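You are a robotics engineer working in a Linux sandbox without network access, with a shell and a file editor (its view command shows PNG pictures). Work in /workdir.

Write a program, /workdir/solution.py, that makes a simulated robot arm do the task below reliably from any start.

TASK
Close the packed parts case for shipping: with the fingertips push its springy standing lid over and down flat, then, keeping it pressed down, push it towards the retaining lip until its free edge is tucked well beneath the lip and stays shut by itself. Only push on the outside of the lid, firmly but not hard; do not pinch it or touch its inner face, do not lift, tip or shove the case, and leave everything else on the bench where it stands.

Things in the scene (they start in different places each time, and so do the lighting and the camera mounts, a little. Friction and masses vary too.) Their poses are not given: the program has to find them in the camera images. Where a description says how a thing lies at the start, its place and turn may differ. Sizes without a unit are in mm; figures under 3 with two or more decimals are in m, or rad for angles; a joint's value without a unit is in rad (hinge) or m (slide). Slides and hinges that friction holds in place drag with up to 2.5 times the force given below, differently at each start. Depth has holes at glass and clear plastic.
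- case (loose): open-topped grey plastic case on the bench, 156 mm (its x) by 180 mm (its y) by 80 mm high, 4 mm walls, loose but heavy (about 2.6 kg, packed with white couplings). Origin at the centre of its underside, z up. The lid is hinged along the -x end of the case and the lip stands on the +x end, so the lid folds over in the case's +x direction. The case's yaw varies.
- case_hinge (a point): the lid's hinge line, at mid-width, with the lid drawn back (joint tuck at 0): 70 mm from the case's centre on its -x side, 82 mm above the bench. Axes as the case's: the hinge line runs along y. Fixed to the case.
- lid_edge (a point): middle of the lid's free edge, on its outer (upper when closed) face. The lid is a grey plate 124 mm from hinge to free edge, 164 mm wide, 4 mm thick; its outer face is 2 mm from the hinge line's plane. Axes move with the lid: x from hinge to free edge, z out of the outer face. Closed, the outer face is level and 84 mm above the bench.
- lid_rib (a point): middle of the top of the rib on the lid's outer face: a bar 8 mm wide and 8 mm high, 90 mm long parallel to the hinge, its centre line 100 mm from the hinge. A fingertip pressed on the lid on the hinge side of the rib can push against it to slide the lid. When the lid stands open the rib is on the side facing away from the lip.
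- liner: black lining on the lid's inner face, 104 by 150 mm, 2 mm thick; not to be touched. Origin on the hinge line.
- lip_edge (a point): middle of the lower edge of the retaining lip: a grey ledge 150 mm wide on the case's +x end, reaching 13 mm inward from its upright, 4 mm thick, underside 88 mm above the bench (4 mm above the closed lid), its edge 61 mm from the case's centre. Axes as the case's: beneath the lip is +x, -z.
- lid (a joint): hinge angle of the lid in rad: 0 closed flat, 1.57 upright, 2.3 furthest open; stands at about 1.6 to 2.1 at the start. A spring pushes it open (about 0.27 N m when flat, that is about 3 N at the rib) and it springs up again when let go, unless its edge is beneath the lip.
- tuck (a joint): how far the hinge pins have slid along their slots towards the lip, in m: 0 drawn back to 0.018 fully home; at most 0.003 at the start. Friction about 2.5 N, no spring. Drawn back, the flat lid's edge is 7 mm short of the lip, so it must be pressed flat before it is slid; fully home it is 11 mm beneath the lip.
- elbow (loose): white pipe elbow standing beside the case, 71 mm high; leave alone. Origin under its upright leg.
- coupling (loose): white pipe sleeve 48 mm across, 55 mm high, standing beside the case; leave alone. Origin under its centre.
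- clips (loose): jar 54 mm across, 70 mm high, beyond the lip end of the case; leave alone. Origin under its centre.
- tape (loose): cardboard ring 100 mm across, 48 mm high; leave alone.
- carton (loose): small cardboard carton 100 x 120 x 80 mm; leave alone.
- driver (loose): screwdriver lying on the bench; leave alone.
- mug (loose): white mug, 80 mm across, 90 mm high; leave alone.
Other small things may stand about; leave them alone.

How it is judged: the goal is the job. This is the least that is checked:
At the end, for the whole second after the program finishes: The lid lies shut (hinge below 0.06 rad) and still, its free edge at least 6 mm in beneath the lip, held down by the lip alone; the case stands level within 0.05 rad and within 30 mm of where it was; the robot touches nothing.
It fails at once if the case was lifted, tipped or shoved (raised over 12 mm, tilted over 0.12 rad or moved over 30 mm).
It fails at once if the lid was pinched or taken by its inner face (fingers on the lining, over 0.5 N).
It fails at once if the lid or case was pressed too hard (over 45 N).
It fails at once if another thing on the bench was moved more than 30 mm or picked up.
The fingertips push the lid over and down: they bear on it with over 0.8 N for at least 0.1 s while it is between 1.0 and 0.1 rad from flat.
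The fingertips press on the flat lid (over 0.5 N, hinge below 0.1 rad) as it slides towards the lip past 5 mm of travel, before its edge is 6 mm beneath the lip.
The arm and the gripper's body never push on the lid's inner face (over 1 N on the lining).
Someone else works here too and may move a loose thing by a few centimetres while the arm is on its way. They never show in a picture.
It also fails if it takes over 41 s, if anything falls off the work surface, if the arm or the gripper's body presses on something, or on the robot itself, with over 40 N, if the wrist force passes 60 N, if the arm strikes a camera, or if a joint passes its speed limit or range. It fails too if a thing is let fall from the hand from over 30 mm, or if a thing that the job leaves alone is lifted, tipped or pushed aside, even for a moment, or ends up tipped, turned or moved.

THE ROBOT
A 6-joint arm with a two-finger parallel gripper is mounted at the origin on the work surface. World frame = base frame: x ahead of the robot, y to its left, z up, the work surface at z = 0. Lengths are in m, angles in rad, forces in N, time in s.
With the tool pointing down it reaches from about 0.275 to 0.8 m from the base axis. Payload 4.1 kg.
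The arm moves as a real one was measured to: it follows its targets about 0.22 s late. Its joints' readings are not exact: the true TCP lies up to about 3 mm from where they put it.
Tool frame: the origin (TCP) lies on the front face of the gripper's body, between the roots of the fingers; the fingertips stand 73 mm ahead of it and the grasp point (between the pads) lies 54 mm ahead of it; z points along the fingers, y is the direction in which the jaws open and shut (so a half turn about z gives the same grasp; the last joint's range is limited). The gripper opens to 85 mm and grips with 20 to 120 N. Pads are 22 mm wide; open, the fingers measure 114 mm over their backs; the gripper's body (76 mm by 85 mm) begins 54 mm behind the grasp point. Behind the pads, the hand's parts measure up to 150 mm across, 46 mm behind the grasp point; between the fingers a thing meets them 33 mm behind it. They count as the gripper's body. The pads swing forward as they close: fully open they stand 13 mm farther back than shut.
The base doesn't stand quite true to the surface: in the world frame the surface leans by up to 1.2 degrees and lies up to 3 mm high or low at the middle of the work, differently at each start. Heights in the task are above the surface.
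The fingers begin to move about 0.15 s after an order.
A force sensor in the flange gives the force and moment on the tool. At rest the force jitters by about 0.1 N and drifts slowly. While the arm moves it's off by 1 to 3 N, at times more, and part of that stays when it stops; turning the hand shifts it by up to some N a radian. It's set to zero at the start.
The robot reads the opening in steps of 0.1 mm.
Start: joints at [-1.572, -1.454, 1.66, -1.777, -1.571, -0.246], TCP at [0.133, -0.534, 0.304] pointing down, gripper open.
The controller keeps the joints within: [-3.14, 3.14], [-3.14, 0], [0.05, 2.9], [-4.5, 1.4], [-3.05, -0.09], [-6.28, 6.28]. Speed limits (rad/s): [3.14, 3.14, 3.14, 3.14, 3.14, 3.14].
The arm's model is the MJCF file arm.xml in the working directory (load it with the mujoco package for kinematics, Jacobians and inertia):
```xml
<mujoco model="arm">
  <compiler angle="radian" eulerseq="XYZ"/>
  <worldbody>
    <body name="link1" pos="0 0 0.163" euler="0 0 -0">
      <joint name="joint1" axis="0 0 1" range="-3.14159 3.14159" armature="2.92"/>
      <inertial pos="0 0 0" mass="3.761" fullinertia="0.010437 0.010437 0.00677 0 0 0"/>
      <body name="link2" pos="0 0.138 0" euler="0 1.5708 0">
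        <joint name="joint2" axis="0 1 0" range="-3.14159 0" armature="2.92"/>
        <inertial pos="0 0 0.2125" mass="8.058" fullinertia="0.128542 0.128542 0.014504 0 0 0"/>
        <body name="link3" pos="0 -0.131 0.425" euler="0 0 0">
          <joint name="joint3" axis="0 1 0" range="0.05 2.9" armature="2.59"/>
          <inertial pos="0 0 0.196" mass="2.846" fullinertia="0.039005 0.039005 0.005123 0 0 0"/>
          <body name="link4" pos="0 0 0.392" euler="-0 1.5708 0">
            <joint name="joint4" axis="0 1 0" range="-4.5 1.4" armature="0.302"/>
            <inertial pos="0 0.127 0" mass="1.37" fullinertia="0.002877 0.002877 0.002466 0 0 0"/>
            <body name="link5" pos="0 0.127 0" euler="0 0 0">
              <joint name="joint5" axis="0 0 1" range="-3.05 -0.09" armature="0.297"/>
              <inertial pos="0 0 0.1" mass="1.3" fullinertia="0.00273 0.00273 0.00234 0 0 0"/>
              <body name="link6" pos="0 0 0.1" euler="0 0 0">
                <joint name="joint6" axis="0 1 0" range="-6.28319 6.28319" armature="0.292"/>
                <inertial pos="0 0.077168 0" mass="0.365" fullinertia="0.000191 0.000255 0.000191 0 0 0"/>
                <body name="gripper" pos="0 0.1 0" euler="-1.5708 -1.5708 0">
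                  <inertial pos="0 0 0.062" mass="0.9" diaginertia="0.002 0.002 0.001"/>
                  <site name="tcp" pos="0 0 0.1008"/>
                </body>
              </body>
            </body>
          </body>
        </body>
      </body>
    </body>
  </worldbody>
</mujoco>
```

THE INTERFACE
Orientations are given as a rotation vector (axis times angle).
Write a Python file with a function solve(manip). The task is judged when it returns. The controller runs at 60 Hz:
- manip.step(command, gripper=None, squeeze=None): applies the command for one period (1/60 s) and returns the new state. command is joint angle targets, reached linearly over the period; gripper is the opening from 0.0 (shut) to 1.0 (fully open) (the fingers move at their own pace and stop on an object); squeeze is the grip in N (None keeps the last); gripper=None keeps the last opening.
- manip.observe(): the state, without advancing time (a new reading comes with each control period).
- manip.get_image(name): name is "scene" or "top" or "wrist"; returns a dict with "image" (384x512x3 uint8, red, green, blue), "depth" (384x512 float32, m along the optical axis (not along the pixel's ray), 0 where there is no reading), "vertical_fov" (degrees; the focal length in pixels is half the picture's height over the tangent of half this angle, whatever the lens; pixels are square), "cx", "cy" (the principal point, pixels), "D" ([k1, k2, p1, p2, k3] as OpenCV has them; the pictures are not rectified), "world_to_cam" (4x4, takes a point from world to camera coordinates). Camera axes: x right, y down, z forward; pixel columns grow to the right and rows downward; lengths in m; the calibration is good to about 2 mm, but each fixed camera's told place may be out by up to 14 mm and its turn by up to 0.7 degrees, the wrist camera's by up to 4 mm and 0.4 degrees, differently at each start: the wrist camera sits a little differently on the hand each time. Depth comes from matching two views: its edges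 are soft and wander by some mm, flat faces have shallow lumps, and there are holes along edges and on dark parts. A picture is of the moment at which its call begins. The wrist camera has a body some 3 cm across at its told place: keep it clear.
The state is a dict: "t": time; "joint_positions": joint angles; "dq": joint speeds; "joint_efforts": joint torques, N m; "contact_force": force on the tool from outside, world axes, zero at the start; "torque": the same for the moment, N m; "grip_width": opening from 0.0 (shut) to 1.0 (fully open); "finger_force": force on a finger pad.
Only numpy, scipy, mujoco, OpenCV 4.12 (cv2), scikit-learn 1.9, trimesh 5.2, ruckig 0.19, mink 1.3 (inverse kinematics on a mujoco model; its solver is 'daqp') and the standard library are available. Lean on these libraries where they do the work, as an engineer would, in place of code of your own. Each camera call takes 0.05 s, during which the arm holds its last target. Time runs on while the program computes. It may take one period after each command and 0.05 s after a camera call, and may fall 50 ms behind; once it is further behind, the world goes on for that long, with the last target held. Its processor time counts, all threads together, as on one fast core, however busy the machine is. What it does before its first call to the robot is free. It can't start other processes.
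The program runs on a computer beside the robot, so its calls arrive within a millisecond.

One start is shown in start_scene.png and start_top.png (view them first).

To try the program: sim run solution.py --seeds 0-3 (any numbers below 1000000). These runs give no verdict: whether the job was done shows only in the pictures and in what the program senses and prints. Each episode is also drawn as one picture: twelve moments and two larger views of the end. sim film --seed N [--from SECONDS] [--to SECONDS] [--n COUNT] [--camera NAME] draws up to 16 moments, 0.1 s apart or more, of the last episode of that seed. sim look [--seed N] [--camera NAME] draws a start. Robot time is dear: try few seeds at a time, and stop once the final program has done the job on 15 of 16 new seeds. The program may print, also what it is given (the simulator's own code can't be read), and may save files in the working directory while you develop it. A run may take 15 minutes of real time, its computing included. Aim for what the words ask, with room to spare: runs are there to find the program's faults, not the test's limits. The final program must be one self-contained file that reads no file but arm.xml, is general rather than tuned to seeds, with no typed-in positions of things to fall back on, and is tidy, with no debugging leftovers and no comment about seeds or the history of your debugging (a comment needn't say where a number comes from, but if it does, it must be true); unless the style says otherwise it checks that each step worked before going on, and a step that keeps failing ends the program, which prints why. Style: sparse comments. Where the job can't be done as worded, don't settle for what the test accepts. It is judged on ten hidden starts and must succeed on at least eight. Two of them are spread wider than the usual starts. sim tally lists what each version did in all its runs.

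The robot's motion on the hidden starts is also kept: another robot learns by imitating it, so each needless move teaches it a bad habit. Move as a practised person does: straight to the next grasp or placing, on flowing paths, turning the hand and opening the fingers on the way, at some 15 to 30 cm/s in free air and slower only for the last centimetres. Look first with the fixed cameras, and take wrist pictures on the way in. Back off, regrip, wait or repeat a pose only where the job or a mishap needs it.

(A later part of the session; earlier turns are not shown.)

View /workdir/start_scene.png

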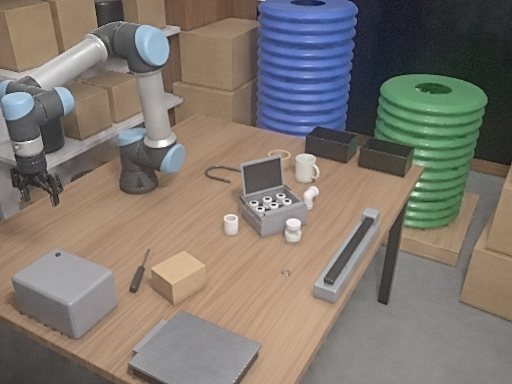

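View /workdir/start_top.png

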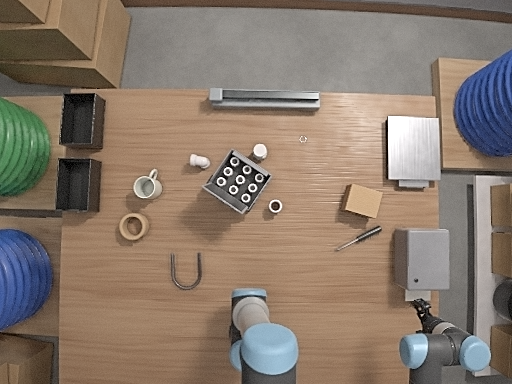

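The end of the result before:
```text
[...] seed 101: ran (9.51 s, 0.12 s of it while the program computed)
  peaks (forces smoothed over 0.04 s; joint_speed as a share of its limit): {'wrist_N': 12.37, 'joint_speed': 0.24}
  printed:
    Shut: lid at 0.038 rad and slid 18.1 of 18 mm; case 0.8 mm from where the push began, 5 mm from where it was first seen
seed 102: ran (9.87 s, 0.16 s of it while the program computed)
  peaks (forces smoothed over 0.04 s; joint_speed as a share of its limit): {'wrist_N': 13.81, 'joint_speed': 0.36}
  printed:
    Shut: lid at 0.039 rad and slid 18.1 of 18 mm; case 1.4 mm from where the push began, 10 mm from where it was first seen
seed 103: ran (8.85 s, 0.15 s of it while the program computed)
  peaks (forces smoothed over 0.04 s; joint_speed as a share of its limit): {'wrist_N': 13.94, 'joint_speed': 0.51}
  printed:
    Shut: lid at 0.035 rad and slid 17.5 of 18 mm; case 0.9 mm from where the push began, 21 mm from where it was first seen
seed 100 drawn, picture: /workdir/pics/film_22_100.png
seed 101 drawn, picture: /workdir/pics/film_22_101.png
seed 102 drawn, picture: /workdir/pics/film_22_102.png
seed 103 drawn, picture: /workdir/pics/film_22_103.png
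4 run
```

```bash
cd /workdir; sim run solution.py --seeds 104-109
```

View /workdir/pics/film_22_100.png

```text
seed 104: ran (10.06 s, 0.12 s of it while the program computed)
  peaks (forces smoothed over 0.04 s; joint_speed as a share of its limit): {'wrist_N': 13.18, 'joint_speed': 0.35}
  printed:
    Shut: lid at 0.036 rad and slid 17.2 of 18 mm; case 2.4 mm from where the push began, 16 mm from where it was first seen
seed 105: ran (9.66 s, 0.16 s of it while the program computed)
  peaks (forces smoothed over 0.04 s; joint_speed as a share of its limit): {'wrist_N': 11.95, 'joint_speed': 0.31}
  printed:
    Shut: lid at 0.039 rad and slid 17.3 of 18 mm; case 2.0 mm from where the push began, 34 mm from where it was first seen
seed 106: ran (8.89 s, 0.14 s of it while the program computed)
  peaks (forces smoothed over 0.04 s; joint_speed as a share of its limit): {'wrist_N': 12.99, 'joint_speed': 0.5}
  printed:
    Shut: lid at 0.037 rad and slid 17.6 of 18 mm; case 2.2 mm from where the push began, 14 mm from where it was first seen
seed 107: ran (9.42 s, 0.12 s of it while the program computed)
  peaks (forces smoothed over 0.04 s; joint_speed as a share of its limit): {'wrist_N': 11.81, 'joint_speed': 0.32}
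  printed:
    Shut: lid at 0.036 rad and slid 17.0 of 18 mm; case 2.0 mm from where the push began, 14 mm from where it was first seen
seed 108: ran (8.56 s, 0.19 s of it while the program computed)
  peaks (forces smoothed over 0.04 s; joint_speed as a share of its limit): {'wrist_N': 11.88, 'joint_speed': 0.38}
  printed:
    Shut: lid at 0.039 rad and slid 17.3 of 18 mm; case 1.0 mm from where the push began, 10 mm from where it was first seen
seed 109: ran (10.92 s, 0.1 s of it while the program computed)
  peaks (forces smoothed over 0.04 s; joint_speed as a share of its limit): {'wrist_N': 13.38, 'joint_speed': 0.35}
  printed:
    Shut: lid at 0.038 rad and slid 16.5 of 18 mm; case 2.9 mm from where the push began, 18 mm from where it was first seen
seed 104 drawn, picture: /workdir/pics/film_28_104.png
seed 105 drawn, picture: /workdir/pics/film_28_105.png
seed 106 drawn, picture: /workdir/pics/film_28_106.png
seed 107 drawn, picture: /workdir/pics/film_28_107.png
seed 108 drawn, picture: /workdir/pics/film_28_108.png
seed 109 drawn, picture: /workdir/pics/film_28_109.png
6 run
```

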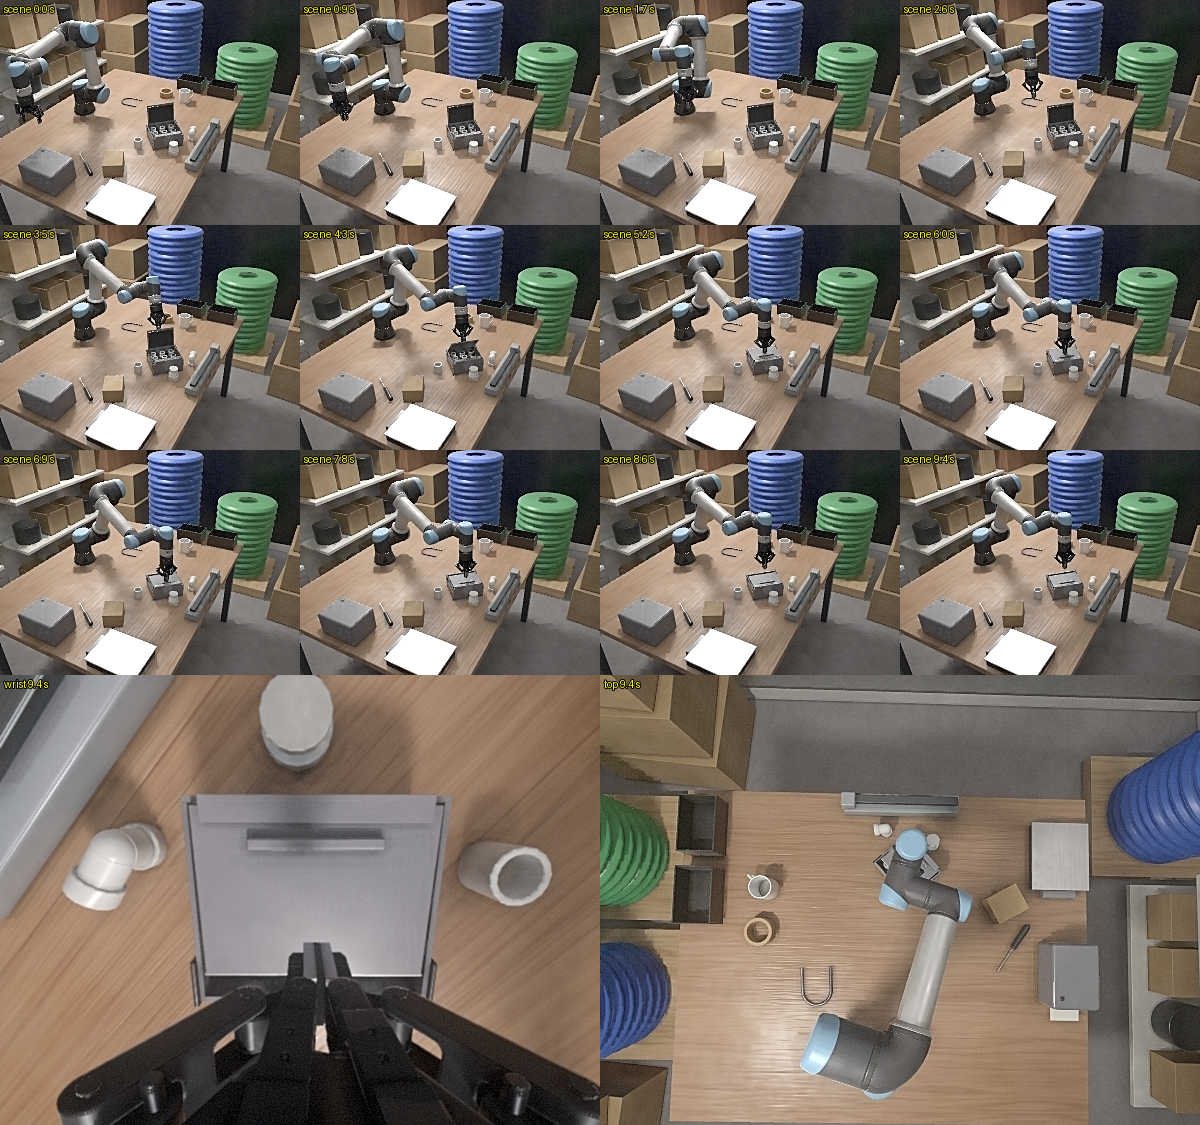

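```bash
cd /workdir; sim run solution.py --seeds 110-115; sim film --seed 105 --from 0 --to 4.5 --n 16 --camera top
```

View /workdir/pics/film_28_109.png

```text
seed 110: ran (10.22 s, 0.29 s of it while the program computed)
  peaks (forces smoothed over 0.04 s; joint_speed as a share of its limit): {'wrist_N': 12.9, 'joint_speed': 0.28}
  printed:
    Shut: lid at 0.033 rad and slid 16.8 of 18 mm; case 2.1 mm from where the push began, 25 mm from where it was first seen
seed 111: ran (9.21 s, 0.29 s of it while the program computed)
  peaks (forces smoothed over 0.04 s; joint_speed as a share of its limit): {'wrist_N': 13.02, 'joint_speed': 0.29}
  printed:
    Shut: lid at 0.035 rad and slid 18.0 of 18 mm; case 1.9 mm from where the push began, 21 mm from where it was first seen
seed 112: ran (10.78 s, 0.25 s of it while the program computed)
  peaks (forces smoothed over 0.04 s; joint_speed as a share of its limit): {'wrist_N': 12.81, 'joint_speed': 0.35}
  printed:
    Shut: lid at 0.033 rad and slid 17.7 of 18 mm; case 2.0 mm from where the push began, 12 mm from where it was first seen
seed 113: ran (10.12 s, 0.23 s of it while the program computed)
  peaks (forces smoothed over 0.04 s; joint_speed as a share of its limit): {'wrist_N': 11.96, 'joint_speed': 0.3}
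  printed:
    Shut: lid at 0.033 rad and slid 18.3 of 18 mm; case 1.2 mm from where the push began, 16 mm from where it was first seen
seed 114: ran (8.47 s, 0.12 s of it while the program computed)
  peaks (forces smoothed over 0.04 s; joint_speed as a share of its limit): {'wrist_N': 12.41, 'joint_speed': 0.29}
  printed:
    Shut: lid at 0.036 rad and slid 18.0 of 18 mm; case 1.8 mm from where the push began, 20 mm from where it was first seen
seed 115: ran (8.82 s, 0.14 s of it while the program computed)
  peaks (forces smoothed over 0.04 s; joint_speed as a share of its limit): {'wrist_N': 12.07, 'joint_speed': 0.43}
  printed:
    Shut: lid at 0.033 rad and slid 17.9 of 18 mm; case 1.9 mm from where the push began, 10 mm from where it was first seen
seed 110 drawn, picture: /workdir/pics/film_34_110.png
seed 111 drawn, picture: /workdir/pics/film_34_111.png
seed 112 drawn, picture: /workdir/pics/film_34_112.png
seed 113 drawn, picture: /workdir/pics/film_34_113.png
seed 114 drawn, picture: /workdir/pics/film_34_114.png
seed 115 drawn, picture: /workdir/pics/film_34_115.png
6 run
picture: /workdir/pics/part_2_105.png
```

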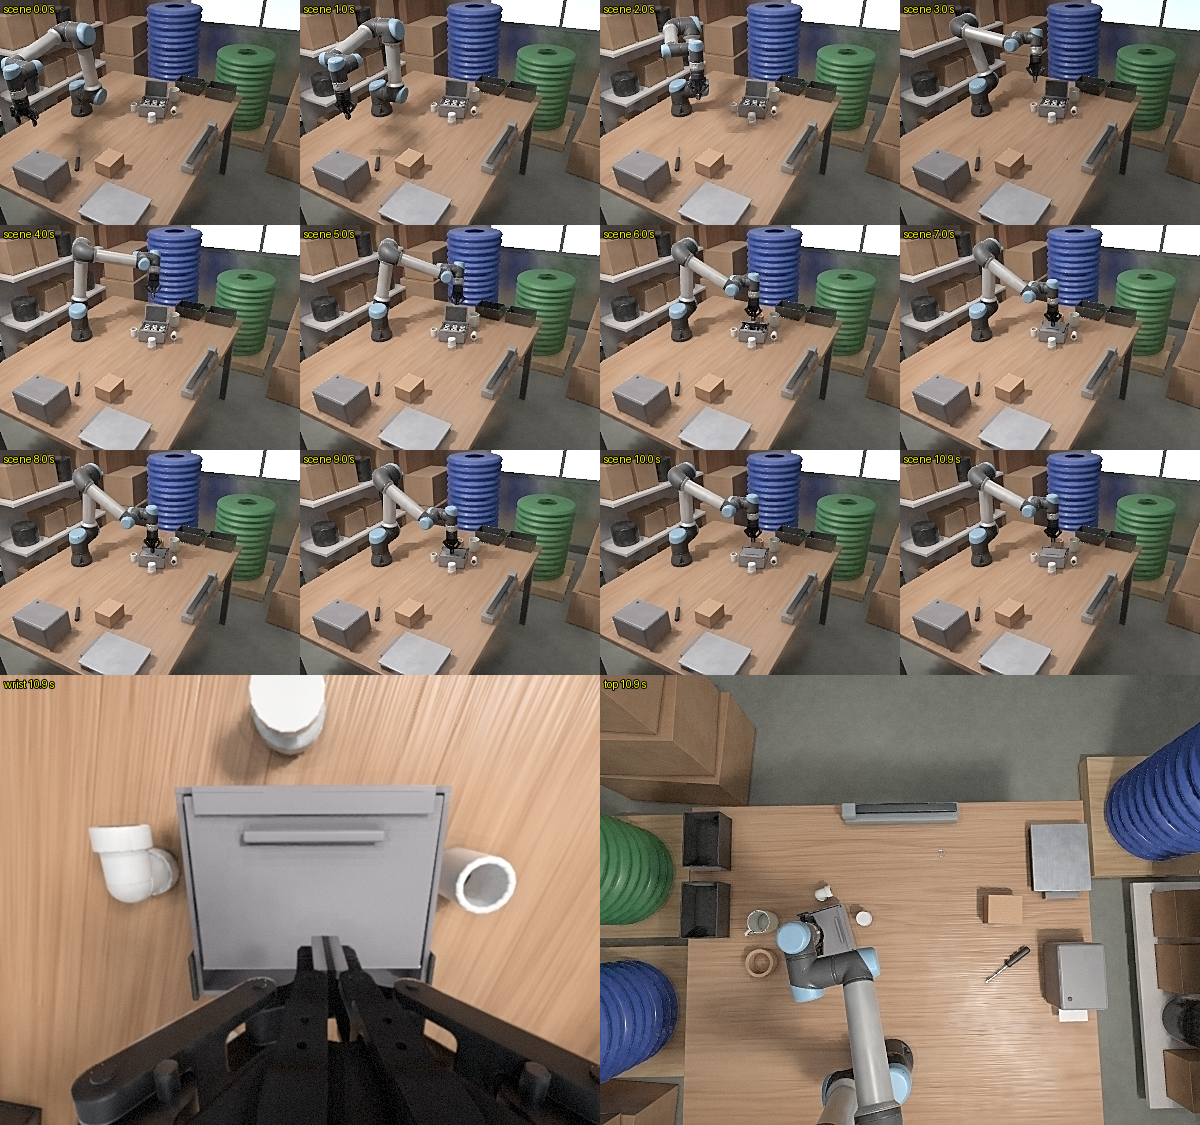

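```bash
cd /workdir; python - <<'E'
import cv2,glob,numpy as np
ims=[cv2.resize(cv2.imread(glob.glob(f'pics/film_*_{s}.png')[0])[675:,:600],(440,330)) for s in range(100,116)]
cv2.imwrite('m.png',np.vstack([np.hstack(ims[i:i+4]) for i in range(0,16,4)]))
E
sim tally; grep -n -i 'dbg\|seed' solution.py
```

View /workdir/m.png

View /workdir/pics/part_2_105.png

```text
version 1, cap.py: 4 runs, on seeds 0-3; peak wrist force 0 N, highest fall 0 mm, largest shift of a thing to be left alone 0 mm
version 2, dev.py: 4 runs, on seeds 2,5,8,10; peak wrist force 1 N, highest fall 0 mm, largest shift of a thing to be left alone 0 mm
version 3, dev.py: 2 runs, on seeds 2,8; peak wrist force 14 N, highest fall 0 mm, largest shift of a thing to be left alone 8 mm
version 4, dev.py: 4 runs, on seeds 0,3,8,11; peak wrist force 12 N, highest fall 0 mm, largest shift of a thing to be left alone 0 mm
version 5, devA.py: 1 runs, on seeds 11; peak wrist force 28 N, highest fall 0 mm, largest shift of a thing to be left alone 88 mm
version 6, devB.py: 1 runs, on seeds 1; peak wrist force 22 N, highest fall 0 mm, largest shift of a thing to be left alone 92 mm
version 7, devA.py: 1 runs, on seeds 11; peak wrist force 12 N, highest fall 0 mm, largest shift of a thing to be left alone 0 mm
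version 8, devB.py: 1 runs, on seeds 11; peak wrist force 23 N, highest fall 0 mm, largest shift of a thing to be left alone 0 mm
version 9, solution.py as it stands: 16 runs, on seeds 100-115; peak wrist force 14 N, highest fall 0 mm, largest shift of a thing to be left alone 1 mm
```

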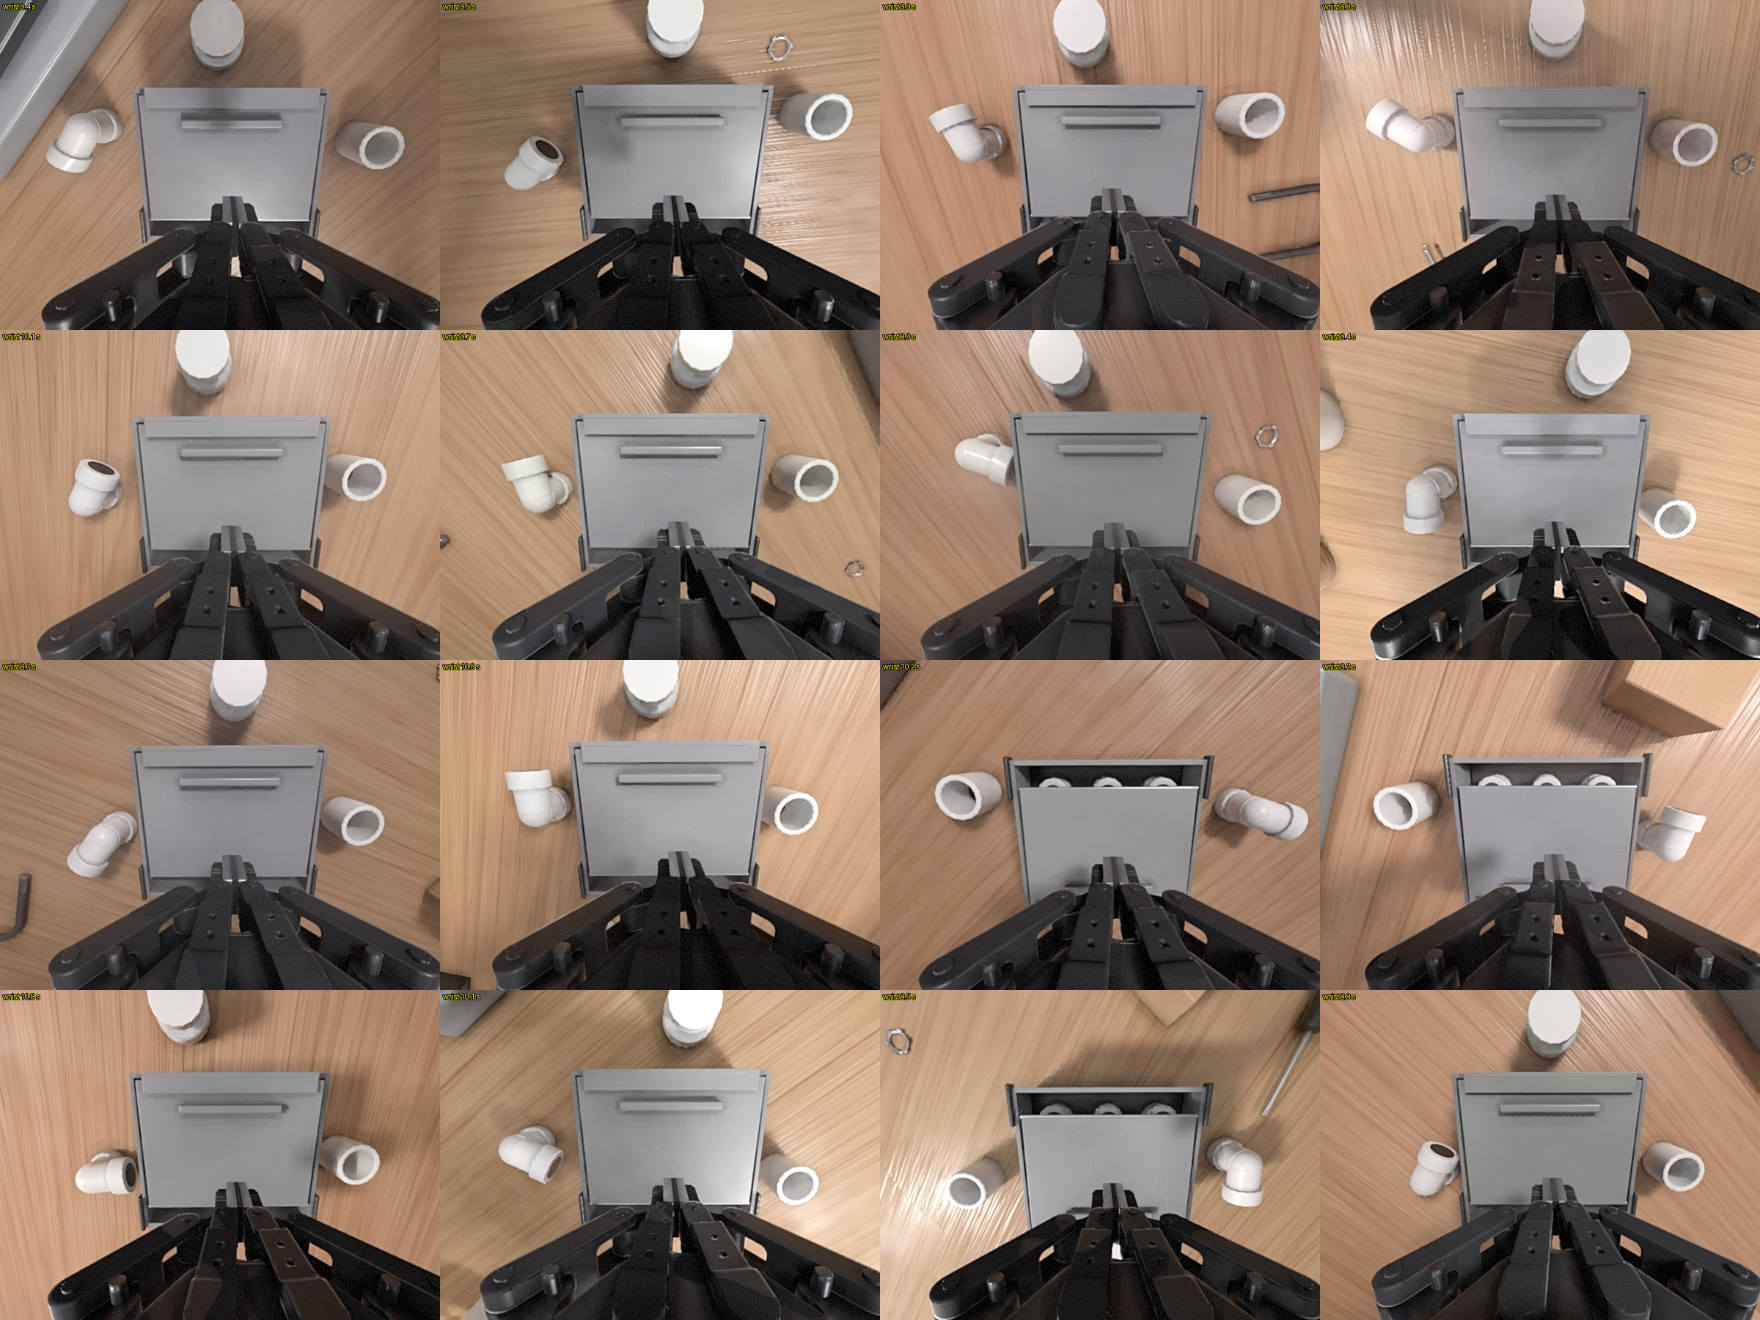

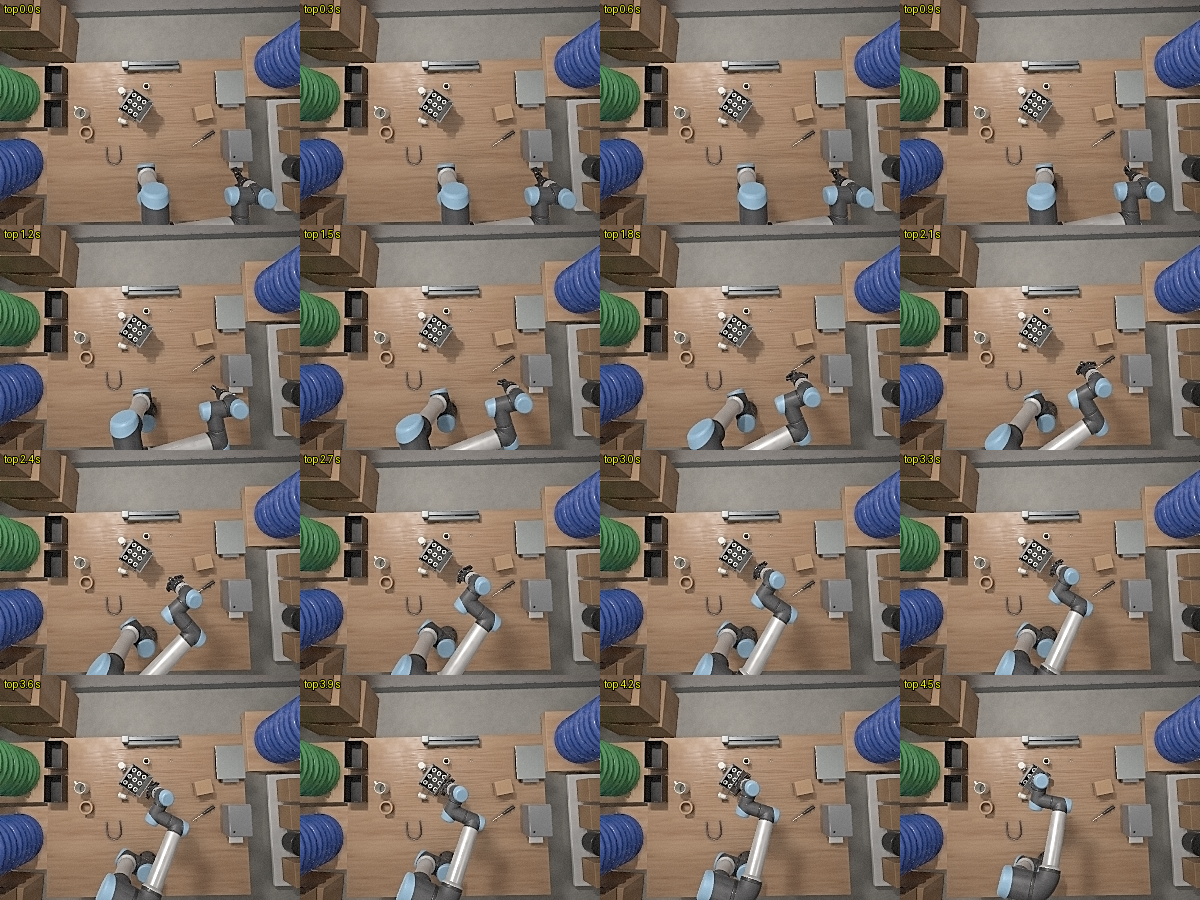

